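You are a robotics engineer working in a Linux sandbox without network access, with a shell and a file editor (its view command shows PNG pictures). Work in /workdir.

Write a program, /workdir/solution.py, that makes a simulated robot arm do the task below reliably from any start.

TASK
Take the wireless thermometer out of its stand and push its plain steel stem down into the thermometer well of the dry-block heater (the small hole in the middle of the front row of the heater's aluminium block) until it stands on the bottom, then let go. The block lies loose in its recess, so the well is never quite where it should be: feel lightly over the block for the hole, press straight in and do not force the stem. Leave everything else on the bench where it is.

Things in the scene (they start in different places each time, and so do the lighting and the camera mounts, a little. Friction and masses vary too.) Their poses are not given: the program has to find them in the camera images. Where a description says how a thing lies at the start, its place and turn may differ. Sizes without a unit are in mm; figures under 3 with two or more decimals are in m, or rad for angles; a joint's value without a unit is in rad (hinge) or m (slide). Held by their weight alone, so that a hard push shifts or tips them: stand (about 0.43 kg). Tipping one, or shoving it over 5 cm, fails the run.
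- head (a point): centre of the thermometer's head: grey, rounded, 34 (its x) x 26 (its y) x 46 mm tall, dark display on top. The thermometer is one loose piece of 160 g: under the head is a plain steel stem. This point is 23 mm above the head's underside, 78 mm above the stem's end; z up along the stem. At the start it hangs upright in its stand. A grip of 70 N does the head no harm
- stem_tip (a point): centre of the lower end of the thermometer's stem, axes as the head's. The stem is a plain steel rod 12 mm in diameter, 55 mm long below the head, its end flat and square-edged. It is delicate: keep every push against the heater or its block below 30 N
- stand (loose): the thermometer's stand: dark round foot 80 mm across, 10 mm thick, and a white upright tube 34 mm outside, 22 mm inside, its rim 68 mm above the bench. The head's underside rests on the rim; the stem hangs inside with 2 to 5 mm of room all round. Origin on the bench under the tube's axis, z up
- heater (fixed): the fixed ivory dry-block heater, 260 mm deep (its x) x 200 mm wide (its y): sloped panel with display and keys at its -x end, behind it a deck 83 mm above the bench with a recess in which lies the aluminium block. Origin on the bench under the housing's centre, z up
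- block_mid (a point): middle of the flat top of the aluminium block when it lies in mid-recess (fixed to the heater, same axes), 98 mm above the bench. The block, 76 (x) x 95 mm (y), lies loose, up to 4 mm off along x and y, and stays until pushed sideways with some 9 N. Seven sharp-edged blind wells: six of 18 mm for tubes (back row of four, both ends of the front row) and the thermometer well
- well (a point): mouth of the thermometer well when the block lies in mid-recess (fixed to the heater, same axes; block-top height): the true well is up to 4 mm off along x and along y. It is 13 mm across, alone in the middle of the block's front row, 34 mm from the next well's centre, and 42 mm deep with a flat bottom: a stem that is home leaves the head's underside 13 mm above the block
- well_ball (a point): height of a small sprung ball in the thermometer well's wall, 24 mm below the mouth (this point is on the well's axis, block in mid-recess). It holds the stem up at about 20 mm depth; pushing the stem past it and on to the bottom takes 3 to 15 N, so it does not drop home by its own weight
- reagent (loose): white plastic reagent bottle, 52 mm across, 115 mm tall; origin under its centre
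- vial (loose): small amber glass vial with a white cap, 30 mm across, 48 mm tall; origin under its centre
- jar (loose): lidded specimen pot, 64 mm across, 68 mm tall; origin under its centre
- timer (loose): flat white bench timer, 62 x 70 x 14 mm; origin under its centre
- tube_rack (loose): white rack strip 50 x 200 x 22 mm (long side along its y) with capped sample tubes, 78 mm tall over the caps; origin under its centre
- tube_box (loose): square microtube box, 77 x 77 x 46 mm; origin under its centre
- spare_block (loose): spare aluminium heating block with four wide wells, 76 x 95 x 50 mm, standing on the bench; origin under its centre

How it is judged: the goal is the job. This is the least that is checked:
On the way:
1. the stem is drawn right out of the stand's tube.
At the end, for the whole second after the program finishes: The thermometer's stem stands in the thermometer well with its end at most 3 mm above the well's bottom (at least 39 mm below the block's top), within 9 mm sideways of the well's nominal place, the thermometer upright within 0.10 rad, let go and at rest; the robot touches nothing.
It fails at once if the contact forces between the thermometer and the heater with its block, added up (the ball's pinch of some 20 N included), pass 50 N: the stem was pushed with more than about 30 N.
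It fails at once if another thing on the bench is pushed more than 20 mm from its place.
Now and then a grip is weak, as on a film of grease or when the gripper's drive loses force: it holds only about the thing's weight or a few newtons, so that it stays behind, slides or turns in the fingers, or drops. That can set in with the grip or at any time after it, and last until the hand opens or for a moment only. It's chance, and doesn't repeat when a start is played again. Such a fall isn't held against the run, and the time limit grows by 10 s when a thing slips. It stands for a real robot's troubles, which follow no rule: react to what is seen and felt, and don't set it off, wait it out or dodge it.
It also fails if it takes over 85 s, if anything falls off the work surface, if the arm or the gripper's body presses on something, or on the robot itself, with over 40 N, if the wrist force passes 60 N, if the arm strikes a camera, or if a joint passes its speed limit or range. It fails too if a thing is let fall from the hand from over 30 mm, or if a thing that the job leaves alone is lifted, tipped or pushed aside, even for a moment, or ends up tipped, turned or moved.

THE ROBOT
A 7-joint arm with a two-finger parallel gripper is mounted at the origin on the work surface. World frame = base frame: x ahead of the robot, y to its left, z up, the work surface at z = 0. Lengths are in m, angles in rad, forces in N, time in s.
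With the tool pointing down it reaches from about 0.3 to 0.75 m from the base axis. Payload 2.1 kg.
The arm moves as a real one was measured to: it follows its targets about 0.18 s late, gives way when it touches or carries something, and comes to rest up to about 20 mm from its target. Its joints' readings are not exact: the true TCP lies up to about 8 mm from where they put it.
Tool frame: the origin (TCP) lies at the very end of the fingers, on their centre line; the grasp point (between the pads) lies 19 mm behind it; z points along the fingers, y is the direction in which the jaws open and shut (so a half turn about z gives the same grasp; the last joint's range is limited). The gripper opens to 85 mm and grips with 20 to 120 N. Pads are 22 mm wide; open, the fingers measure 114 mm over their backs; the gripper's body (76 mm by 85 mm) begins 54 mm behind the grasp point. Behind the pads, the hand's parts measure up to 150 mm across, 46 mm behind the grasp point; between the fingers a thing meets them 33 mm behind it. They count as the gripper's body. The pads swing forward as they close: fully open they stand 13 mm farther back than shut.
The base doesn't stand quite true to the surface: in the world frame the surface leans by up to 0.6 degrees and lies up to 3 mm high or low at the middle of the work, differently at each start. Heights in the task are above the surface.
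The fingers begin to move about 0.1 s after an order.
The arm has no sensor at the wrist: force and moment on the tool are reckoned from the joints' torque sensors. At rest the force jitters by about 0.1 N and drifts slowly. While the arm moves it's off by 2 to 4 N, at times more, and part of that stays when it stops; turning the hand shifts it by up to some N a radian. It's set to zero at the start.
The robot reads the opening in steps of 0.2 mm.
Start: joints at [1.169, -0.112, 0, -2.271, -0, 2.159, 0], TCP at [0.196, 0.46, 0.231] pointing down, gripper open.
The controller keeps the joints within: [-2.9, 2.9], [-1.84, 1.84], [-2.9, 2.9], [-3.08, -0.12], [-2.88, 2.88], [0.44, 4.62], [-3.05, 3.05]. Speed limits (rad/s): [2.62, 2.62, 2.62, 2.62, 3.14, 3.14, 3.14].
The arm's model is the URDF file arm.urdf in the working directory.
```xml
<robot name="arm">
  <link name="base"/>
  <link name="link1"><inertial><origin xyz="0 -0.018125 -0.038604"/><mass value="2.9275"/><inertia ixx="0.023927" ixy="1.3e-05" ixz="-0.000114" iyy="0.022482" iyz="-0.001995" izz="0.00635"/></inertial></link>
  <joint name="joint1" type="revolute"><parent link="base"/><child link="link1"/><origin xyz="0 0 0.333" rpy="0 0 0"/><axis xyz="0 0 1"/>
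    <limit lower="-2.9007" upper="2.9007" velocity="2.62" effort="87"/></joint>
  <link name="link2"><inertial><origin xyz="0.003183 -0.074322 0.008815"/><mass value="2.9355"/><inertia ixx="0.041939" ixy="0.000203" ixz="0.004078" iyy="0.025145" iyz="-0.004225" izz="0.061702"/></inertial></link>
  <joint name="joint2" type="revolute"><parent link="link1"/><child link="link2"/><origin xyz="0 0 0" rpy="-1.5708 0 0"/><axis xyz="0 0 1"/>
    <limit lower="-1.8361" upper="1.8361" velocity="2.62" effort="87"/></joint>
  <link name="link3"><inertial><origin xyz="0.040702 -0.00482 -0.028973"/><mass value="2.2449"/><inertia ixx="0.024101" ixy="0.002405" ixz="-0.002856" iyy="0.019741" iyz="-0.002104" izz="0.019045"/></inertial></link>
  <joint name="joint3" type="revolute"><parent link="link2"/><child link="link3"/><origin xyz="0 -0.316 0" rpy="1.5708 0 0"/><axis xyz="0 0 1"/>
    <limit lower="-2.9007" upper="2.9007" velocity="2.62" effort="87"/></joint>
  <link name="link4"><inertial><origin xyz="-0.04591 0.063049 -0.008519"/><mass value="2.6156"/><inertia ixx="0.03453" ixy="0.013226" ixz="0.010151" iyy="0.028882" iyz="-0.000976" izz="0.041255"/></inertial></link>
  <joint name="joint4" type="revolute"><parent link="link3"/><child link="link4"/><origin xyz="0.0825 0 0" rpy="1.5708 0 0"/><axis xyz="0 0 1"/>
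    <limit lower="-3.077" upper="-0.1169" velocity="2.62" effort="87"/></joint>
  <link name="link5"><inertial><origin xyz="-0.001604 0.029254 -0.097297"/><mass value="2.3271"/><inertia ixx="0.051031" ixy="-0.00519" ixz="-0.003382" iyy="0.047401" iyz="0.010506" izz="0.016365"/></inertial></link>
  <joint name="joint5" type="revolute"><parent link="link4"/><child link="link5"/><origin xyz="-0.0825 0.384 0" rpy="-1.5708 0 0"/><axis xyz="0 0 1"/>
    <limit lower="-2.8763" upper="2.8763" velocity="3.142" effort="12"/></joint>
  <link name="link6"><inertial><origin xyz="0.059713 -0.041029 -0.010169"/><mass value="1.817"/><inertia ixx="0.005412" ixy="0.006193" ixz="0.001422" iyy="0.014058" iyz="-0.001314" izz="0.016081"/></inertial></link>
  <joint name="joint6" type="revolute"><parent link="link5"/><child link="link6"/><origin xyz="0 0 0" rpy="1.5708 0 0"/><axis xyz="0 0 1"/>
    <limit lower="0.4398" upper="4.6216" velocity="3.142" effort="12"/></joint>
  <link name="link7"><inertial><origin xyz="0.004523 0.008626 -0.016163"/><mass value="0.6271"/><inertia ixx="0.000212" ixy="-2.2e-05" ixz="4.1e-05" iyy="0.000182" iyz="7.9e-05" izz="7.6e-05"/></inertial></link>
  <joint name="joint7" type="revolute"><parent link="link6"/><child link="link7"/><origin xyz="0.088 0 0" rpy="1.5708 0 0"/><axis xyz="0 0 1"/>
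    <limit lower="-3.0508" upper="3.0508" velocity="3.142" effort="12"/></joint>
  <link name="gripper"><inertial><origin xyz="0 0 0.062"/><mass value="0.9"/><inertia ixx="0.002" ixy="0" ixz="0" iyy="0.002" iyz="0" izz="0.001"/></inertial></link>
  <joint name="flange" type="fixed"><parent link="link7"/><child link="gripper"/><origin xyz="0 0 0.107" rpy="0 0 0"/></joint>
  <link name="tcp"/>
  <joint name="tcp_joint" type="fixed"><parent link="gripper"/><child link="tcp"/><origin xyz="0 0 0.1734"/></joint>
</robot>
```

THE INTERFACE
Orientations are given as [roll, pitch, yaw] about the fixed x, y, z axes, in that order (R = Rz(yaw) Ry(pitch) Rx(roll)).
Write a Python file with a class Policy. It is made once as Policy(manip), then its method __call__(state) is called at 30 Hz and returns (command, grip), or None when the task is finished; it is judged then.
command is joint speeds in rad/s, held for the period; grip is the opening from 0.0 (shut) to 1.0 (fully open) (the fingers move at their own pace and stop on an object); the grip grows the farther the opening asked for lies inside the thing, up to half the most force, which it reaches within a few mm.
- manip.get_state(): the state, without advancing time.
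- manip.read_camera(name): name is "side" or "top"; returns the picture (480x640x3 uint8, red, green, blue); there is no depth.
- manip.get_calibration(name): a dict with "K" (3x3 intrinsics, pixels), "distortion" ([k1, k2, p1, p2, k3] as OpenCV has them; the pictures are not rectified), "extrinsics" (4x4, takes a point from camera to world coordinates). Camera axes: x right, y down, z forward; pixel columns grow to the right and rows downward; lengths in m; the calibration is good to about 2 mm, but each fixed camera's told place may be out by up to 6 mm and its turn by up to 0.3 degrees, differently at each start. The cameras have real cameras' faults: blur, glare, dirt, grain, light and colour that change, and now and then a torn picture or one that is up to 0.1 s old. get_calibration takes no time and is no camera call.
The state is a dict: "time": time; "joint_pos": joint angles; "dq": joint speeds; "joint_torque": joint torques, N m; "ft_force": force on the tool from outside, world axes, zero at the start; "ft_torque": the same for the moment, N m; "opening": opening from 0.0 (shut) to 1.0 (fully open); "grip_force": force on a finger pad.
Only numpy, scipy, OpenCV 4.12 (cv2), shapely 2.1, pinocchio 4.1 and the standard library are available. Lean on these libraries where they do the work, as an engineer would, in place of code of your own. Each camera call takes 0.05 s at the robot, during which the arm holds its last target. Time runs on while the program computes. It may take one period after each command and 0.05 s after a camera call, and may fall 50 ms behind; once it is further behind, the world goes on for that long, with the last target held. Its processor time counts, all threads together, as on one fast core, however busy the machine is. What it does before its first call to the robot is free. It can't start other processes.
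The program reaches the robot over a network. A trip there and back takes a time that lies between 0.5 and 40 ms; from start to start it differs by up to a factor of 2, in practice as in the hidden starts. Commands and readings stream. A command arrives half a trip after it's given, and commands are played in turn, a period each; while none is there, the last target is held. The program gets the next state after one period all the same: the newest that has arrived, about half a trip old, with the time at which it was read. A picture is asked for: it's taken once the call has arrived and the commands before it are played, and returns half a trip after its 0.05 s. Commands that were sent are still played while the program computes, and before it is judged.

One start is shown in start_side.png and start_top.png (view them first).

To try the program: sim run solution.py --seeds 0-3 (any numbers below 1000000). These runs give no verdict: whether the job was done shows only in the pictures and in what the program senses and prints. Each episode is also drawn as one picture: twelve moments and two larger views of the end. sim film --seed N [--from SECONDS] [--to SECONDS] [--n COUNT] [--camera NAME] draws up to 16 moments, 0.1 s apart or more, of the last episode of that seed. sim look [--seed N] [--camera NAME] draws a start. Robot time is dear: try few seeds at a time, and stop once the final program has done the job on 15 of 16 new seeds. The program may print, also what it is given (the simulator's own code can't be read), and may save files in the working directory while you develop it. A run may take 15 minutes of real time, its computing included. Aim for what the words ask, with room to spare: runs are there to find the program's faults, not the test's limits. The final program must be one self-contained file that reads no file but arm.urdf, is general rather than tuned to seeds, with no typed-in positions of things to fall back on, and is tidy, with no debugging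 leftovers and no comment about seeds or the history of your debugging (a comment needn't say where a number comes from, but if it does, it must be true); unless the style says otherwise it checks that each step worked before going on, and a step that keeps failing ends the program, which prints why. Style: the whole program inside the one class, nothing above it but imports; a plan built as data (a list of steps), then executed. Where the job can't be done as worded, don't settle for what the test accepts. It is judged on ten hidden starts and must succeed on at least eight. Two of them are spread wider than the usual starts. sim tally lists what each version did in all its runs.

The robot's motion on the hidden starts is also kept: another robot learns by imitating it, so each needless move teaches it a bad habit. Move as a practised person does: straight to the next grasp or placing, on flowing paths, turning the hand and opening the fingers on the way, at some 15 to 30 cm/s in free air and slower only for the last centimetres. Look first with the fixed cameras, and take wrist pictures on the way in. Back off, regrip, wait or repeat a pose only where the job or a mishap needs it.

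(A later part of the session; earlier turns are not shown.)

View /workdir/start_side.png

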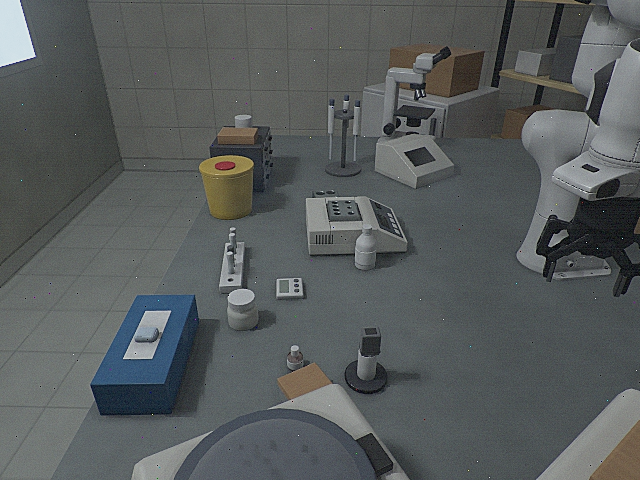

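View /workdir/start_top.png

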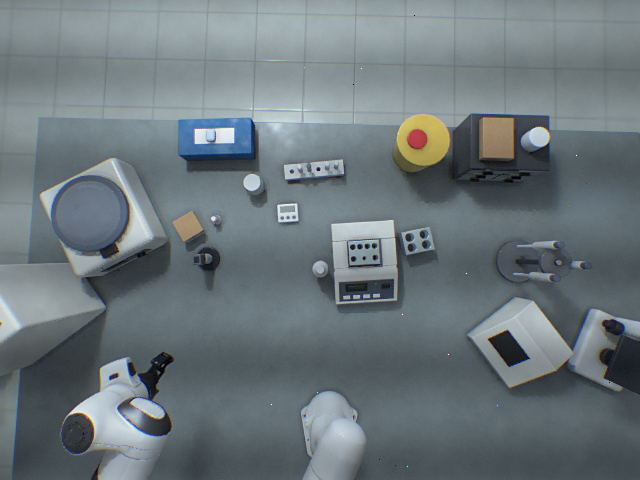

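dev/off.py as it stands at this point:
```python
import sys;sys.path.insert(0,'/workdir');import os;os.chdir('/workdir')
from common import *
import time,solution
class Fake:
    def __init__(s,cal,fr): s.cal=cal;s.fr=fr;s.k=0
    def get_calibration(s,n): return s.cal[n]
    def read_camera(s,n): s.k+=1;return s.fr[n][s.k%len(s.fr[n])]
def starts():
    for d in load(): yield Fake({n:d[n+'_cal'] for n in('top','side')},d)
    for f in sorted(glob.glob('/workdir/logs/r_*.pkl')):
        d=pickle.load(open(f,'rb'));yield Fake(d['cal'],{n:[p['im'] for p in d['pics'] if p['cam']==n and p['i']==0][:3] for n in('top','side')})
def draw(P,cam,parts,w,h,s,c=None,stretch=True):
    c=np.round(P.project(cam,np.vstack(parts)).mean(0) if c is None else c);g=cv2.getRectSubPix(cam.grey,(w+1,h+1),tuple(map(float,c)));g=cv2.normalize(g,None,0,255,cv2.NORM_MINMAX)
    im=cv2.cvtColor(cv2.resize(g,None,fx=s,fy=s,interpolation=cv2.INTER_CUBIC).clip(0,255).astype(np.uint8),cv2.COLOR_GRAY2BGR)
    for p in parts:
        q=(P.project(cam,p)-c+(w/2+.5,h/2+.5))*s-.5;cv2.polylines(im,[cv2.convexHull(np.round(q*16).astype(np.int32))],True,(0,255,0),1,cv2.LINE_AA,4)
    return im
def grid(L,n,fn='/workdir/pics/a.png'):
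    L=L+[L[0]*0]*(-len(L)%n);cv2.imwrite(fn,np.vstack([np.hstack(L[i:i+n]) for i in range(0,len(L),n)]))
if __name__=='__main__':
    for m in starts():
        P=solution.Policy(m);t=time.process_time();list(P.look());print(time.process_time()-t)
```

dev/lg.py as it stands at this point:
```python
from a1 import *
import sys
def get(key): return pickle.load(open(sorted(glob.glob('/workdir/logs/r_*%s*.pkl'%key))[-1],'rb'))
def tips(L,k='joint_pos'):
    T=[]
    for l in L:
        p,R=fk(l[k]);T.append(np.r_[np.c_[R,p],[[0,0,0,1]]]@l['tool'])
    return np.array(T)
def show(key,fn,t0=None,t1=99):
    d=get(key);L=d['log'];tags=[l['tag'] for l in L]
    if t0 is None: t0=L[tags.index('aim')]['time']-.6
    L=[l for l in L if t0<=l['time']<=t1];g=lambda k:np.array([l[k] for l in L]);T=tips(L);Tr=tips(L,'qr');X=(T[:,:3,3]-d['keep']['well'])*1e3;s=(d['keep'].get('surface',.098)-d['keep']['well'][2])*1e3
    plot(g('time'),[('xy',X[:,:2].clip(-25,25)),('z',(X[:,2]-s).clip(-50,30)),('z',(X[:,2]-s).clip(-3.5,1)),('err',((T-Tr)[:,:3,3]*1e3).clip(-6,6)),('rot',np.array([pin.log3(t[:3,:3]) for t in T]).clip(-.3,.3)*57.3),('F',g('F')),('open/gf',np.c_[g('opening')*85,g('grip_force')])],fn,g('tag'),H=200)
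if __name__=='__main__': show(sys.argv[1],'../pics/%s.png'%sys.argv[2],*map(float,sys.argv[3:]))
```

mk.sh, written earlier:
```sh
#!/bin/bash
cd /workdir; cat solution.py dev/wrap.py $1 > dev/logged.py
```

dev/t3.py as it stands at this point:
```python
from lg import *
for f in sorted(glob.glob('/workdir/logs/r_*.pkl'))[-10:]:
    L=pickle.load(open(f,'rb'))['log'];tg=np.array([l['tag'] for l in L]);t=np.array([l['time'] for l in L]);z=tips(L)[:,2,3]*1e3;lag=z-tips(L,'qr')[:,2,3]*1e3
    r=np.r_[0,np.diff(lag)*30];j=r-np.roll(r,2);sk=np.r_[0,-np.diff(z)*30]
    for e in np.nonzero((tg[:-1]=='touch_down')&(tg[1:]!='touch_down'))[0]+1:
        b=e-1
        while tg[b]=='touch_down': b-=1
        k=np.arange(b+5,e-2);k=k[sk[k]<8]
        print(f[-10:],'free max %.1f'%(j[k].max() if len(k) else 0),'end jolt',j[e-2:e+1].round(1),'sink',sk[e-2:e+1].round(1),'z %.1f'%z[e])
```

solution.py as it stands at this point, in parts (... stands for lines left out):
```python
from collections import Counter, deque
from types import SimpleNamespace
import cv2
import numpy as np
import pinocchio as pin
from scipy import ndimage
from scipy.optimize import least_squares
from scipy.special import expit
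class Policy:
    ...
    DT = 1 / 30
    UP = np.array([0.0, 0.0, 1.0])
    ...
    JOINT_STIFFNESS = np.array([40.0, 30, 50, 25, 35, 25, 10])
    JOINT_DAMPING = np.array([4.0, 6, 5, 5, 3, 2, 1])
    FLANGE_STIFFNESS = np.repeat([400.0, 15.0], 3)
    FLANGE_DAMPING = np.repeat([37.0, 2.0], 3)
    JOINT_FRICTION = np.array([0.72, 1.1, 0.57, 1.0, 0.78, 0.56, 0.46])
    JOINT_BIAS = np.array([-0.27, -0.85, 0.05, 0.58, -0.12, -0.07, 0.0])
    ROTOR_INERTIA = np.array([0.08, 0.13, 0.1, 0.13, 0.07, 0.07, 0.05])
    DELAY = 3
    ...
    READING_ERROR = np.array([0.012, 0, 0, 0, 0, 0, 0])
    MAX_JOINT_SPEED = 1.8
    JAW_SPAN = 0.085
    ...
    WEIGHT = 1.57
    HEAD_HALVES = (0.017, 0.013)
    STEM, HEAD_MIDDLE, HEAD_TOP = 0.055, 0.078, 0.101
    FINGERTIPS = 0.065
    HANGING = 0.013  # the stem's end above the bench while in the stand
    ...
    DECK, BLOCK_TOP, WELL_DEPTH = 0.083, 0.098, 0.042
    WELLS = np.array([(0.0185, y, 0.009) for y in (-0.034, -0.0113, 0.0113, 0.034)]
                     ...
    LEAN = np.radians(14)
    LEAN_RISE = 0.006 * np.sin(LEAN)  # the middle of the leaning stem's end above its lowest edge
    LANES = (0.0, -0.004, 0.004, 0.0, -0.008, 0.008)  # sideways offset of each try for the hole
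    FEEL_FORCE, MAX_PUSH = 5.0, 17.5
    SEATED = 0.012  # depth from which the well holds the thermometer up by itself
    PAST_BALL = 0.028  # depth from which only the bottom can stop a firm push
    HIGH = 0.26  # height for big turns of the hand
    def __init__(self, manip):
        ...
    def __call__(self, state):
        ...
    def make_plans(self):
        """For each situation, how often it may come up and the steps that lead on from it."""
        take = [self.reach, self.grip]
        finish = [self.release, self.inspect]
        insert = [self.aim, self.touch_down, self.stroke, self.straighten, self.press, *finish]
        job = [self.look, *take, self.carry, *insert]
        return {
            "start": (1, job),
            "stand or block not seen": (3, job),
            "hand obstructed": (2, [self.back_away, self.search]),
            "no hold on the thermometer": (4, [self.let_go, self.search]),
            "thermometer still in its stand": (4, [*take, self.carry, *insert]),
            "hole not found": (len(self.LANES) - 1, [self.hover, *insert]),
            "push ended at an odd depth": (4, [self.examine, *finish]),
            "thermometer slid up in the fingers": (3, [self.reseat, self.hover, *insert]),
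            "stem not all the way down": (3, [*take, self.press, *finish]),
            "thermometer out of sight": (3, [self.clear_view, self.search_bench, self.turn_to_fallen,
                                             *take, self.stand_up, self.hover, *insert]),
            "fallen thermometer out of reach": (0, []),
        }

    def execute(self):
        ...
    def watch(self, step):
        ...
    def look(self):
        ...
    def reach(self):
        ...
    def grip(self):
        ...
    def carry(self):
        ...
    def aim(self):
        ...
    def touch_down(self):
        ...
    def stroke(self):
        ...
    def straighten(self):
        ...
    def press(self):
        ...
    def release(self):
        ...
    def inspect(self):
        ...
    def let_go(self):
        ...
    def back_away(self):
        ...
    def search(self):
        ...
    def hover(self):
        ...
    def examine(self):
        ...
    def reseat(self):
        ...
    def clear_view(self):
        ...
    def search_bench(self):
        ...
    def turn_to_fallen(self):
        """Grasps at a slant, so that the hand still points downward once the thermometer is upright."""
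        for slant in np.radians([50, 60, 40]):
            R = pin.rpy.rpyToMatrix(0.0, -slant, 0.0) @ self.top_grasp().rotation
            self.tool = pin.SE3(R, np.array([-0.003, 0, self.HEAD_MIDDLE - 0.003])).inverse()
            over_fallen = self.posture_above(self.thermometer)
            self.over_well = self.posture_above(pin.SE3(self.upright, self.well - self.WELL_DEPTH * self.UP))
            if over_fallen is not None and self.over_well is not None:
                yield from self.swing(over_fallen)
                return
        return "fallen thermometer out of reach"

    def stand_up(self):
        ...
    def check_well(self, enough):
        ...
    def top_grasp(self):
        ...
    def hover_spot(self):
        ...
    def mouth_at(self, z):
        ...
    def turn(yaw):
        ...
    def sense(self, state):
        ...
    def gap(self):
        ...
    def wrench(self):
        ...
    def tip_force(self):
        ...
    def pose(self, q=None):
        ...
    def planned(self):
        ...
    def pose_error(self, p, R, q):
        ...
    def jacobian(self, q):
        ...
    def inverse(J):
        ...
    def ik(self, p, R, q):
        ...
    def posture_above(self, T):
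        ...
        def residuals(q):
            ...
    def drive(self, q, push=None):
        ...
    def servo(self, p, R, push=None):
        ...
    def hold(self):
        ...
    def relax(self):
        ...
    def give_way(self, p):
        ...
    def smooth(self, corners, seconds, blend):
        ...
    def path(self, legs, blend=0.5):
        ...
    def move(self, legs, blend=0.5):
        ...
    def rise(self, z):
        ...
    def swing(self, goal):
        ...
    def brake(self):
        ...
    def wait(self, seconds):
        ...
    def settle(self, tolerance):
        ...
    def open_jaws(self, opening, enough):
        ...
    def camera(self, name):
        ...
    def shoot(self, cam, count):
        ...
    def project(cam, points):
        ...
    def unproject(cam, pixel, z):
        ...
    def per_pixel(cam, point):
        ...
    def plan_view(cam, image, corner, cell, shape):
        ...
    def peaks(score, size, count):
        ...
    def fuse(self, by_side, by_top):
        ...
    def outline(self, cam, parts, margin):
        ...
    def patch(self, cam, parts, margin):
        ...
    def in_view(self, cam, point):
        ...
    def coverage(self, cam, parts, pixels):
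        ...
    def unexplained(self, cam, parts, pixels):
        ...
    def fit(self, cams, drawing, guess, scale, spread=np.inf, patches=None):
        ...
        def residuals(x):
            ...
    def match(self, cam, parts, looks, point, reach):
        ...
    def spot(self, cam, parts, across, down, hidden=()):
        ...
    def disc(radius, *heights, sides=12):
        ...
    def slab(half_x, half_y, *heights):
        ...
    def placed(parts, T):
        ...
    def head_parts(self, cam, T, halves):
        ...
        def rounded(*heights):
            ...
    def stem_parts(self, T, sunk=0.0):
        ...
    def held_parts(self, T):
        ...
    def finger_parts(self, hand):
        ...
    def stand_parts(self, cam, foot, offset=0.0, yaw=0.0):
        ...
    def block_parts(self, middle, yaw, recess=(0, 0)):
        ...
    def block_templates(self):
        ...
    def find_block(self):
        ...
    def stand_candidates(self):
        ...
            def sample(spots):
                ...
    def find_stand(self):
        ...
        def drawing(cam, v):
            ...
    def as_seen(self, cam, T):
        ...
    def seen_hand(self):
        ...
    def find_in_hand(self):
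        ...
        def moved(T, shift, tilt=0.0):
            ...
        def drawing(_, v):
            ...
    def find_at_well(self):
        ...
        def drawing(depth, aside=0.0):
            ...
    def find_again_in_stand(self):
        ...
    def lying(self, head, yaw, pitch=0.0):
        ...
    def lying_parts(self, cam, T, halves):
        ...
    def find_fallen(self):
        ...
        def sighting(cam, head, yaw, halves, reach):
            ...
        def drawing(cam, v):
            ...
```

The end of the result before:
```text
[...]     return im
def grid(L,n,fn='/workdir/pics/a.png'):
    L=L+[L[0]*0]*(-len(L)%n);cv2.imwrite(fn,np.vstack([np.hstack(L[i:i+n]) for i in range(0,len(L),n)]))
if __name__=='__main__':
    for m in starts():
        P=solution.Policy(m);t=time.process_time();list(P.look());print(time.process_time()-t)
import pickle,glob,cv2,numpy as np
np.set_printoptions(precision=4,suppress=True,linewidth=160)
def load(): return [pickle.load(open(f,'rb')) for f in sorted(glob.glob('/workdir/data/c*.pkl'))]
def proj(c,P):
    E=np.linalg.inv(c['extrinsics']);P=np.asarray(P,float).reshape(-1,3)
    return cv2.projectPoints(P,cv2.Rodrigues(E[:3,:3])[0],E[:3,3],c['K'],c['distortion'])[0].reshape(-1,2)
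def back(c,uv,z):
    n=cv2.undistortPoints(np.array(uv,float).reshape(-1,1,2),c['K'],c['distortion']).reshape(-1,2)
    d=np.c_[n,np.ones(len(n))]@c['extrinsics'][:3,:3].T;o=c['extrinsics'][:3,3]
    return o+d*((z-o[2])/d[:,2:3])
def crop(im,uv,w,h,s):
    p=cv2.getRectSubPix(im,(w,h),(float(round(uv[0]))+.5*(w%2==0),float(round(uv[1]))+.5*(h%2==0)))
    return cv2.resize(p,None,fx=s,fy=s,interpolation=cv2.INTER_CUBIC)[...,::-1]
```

```bash
cd /workdir/dev; cat > o8.py <<'EOF'
from off import *
from lg import *
A=[]
for key in sys.argv[1:]:
    d=get(key);L=d['log']
    fr={n:[p['im'] for p in d['pics'] if p['cam']==n and p['i']==0][:3] for n in('top','side')};m=Fake(d['cal'],fr);P=solution.Policy(m);P.sense(L[0]);list(P.look())
    S=[p for p in d['pics'] if p['step']=='search_bench']
    for k in range(0,len(S),6):
        m.fr={n:[p['im'] for p in S[k:k+6] if p['cam']==n] for n in('top','side')};P.sense(S[k]['st'])
        for c in(P.side,P.top):P.shoot(c,3)
        t=time.process_time();ok=P.find_fallen();T=P.thermometer;h=T.act(np.array([0,0,.078]))
        print(key,ok,'head',h,'axis',T.rotation[:,2],'cpu %.2f'%(time.process_time()-t))
        row=[]
        for c in(P.side,P.top):
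            parts=P.lying_parts(c,T,P.halves);cc=P.project(c,h);row+=[draw(P,c,[],60,50,6,cc),draw(P,c,parts,60,50,6,cc)]
        A.append(np.hstack(row))
grid(A,1,'/workdir/pics/e.png')
EOF
OMP_NUM_THREADS=1 python3 o8.py 1799221722
```

View /workdir/pics/e.png

```text
1799221722 True head [0.519  0.1428 0.0316] axis [0.6902 0.7107 0.1359] cpu 1.15
1799221722 True head [0.5192 0.143  0.0315] axis [0.6909 0.7111 0.1306] cpu 1.02
1799221722 True head [0.5194 0.1432 0.0324] axis [0.6904 0.7098 0.1398] cpu 1.01
```

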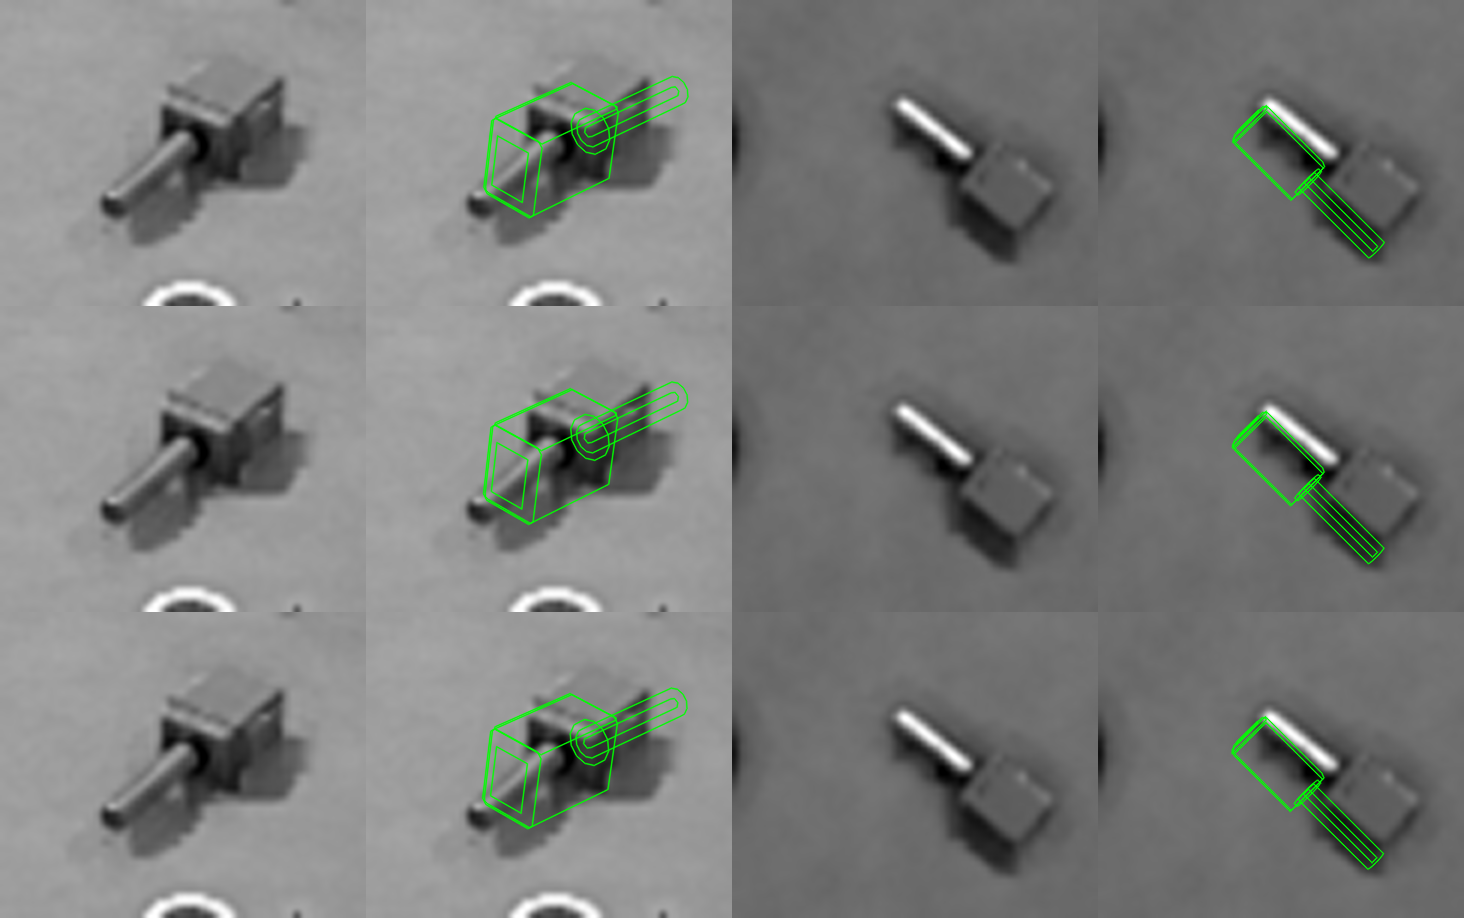

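```bash
cd /workdir && cat > dev/dropcap.py <<'EOF'
import json as _js, os as _o
_n = len([f for f in _o.listdir('/workdir/logs') if f.startswith('d_')])
_A = [0.7, 1.0, 1.4, 1.7, 2.0, 2.3, 2.8, 3.5]
_Logged = Policy
class Policy(_Logged):
    _t0 = None
    def __init__(s, m):
        super().__init__(m); s._name = s._name.replace('/r_', '/d_')
        s._after = _A[_n % len(_A)]
    def turn_to_fallen(s):
        return "fallen thermometer out of reach"
        yield
    def find_fallen(s): return True
    def __call__(s, st):
        r = super().__call__(st)
        if r is None: return r
        if s._t0 is None and s.step == 'carry': s._t0 = st['time']; print('after', s._after)
        if s._t0 is not None and 0 <= st['time'] - s._t0 - s._after < .5 and r[1] < .1: return r[0], 0.33
        return r
EOF
dev/mk.sh dev/dropcap.py; for s in 30 31 32 33 34 35 36 37; do sim run dev/logged.py --seeds $s | grep -v "^1 run"; done
```

```text
seed 30: ran (19.87 s, 0.6 s of it while the program computed)
  peaks (forces smoothed over 0.04 s; joint_speed as a share of its limit): {'wrist_N': 6.81, 'joint_speed': 0.38}
  printed:
    after 0.7
    5.5 s, carry: no hold on the thermometer
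    6.4 s, search: thermometer still in its stand
    The thermometer stands in its well.
    log /workdir/logs/d_1799221969_26035.pkl
seed 30 drawn, picture: /workdir/pics/film_70_30.png
seed 31: ran (21.09 s, 0.55 s of it while the program computed)
  peaks (forces smoothed over 0.04 s; joint_speed as a share of its limit): {'wrist_N': 6.38, 'joint_speed': 0.37}
  printed:
    after 1.0
    6.0 s, carry: no hold on the thermometer
    6.8 s, search: thermometer still in its stand
    The thermometer stands in its well.
    log /workdir/logs/d_1799222053_27407.pkl
seed 31 drawn, picture: /workdir/pics/film_71_31.png
seed 32: ran (12.63 s, 0.69 s of it while the program computed)
  peaks (forces smoothed over 0.04 s; joint_speed as a share of its limit): {'wrist_N': 5.28, 'joint_speed': 0.25}
  printed:
    after 1.4
    6.1 s, carry: no hold on the thermometer
    7.0 s, search: thermometer out of sight
    10.9 s, turn_to_fallen: fallen thermometer out of reach
    Giving up: fallen thermometer out of reach.
    log /workdir/logs/d_1799222114_28737.pkl
seed 32 drawn, picture: /workdir/pics/film_72_32.png
seed 33: ran (13.41 s, 0.5 s of it while the program computed)
  peaks (forces smoothed over 0.04 s; joint_speed as a share of its limit): {'wrist_N': 2.84, 'joint_speed': 0.24}
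  printed:
    after 1.7
    6.3 s, carry: no hold on the thermometer
    7.2 s, search: thermometer out of sight
    11.7 s, turn_to_fallen: fallen thermometer out of reach
    Giving up: fallen thermometer out of reach.
    log /workdir/logs/d_1799222167_30155.pkl
seed 33 drawn, picture: /workdir/pics/film_73_33.png
seed 34: ran (13.59 s, 0.45 s of it while the program computed)
  peaks (forces smoothed over 0.04 s; joint_speed as a share of its limit): {'wrist_N': 4.94, 'joint_speed': 0.22}
  printed:
    after 2.0
    6.3 s, carry: no hold on the thermometer
    7.2 s, search: thermometer out of sight
    11.9 s, turn_to_fallen: fallen thermometer out of reach
    Giving up: fallen thermometer out of reach.
    log /workdir/logs/d_1799222201_31573.pkl
seed 34 drawn, picture: /workdir/pics/film_74_34.png
seed 35: ran (21.79 s, 0.65 s of it while the program computed)
  peaks (forces smoothed over 0.04 s; joint_speed as a share of its limit): {'wrist_N': 17.61, 'joint_speed': 0.27}
  printed:
    after 2.3
    11.6 s, press: push ended at an odd depth
    11.6 s, examine: hole not found
    The thermometer stands in its well.
    log /workdir/logs/d_1799222230_581.pkl
seed 35 drawn, picture: /workdir/pics/film_75_35.png
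seed 36: ran (15.23 s, 0.56 s of it while the program computed)
  peaks (forces smoothed over 0.04 s; joint_speed as a share of its limit): {'wrist_N': 4.78, 'joint_speed': 0.28}
  printed:
    after 2.8
    7.3 s, touch_down: no hold on the thermometer
    8.3 s, search: thermometer out of sight
    13.5 s, turn_to_fallen: fallen thermometer out of reach
    Giving up: fallen thermometer out of reach.
    log /workdir/logs/d_1799222291_1927.pkl
seed 36 drawn, picture: /workdir/pics/film_76_36.png
seed 37: stopped at 31.17 s: the arm or the gripper's body pressed on something with over 40 N (gripper body on thermometer_c1) (31.17 s, 1.01 s of it while the program computed)
  peaks (forces smoothed over 0.04 s; joint_speed as a share of its limit): {'wrist_N': 18.97, 'joint_speed': 0.23}
  printed:
    after 3.5
    9.0 s, stroke: hole not found
    15.3 s, press: push ended at an odd depth
    15.3 s, examine: hole not found
    21.6 s, press: push ended at an odd depth
    23.4 s, inspect: stem not all the way down
    29.6 s, press: push ended at an odd depth
    29.8 s, examine: thermometer slid up in the fingers
seed 37 drawn, picture: /workdir/pics/film_77_37.png
```

```bash
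cd /workdir; sim film --seed 37 --from 7 --to 31 --n 16; sim film --seed 35 --from 6 --to 14 --n 12; cd dev; sed -i "s#logs/r_\*%s#logs/*%s#" lg.py; python3 lg.py 1799222230 a 5.5 20
```

```text
picture: /workdir/pics/part_2_37.png
picture: /workdir/pics/part_3_35.png
```

View /workdir/pics/part_2_37.png

View /workdir/pics/a.png

View /workdir/pics/film_77_37.png

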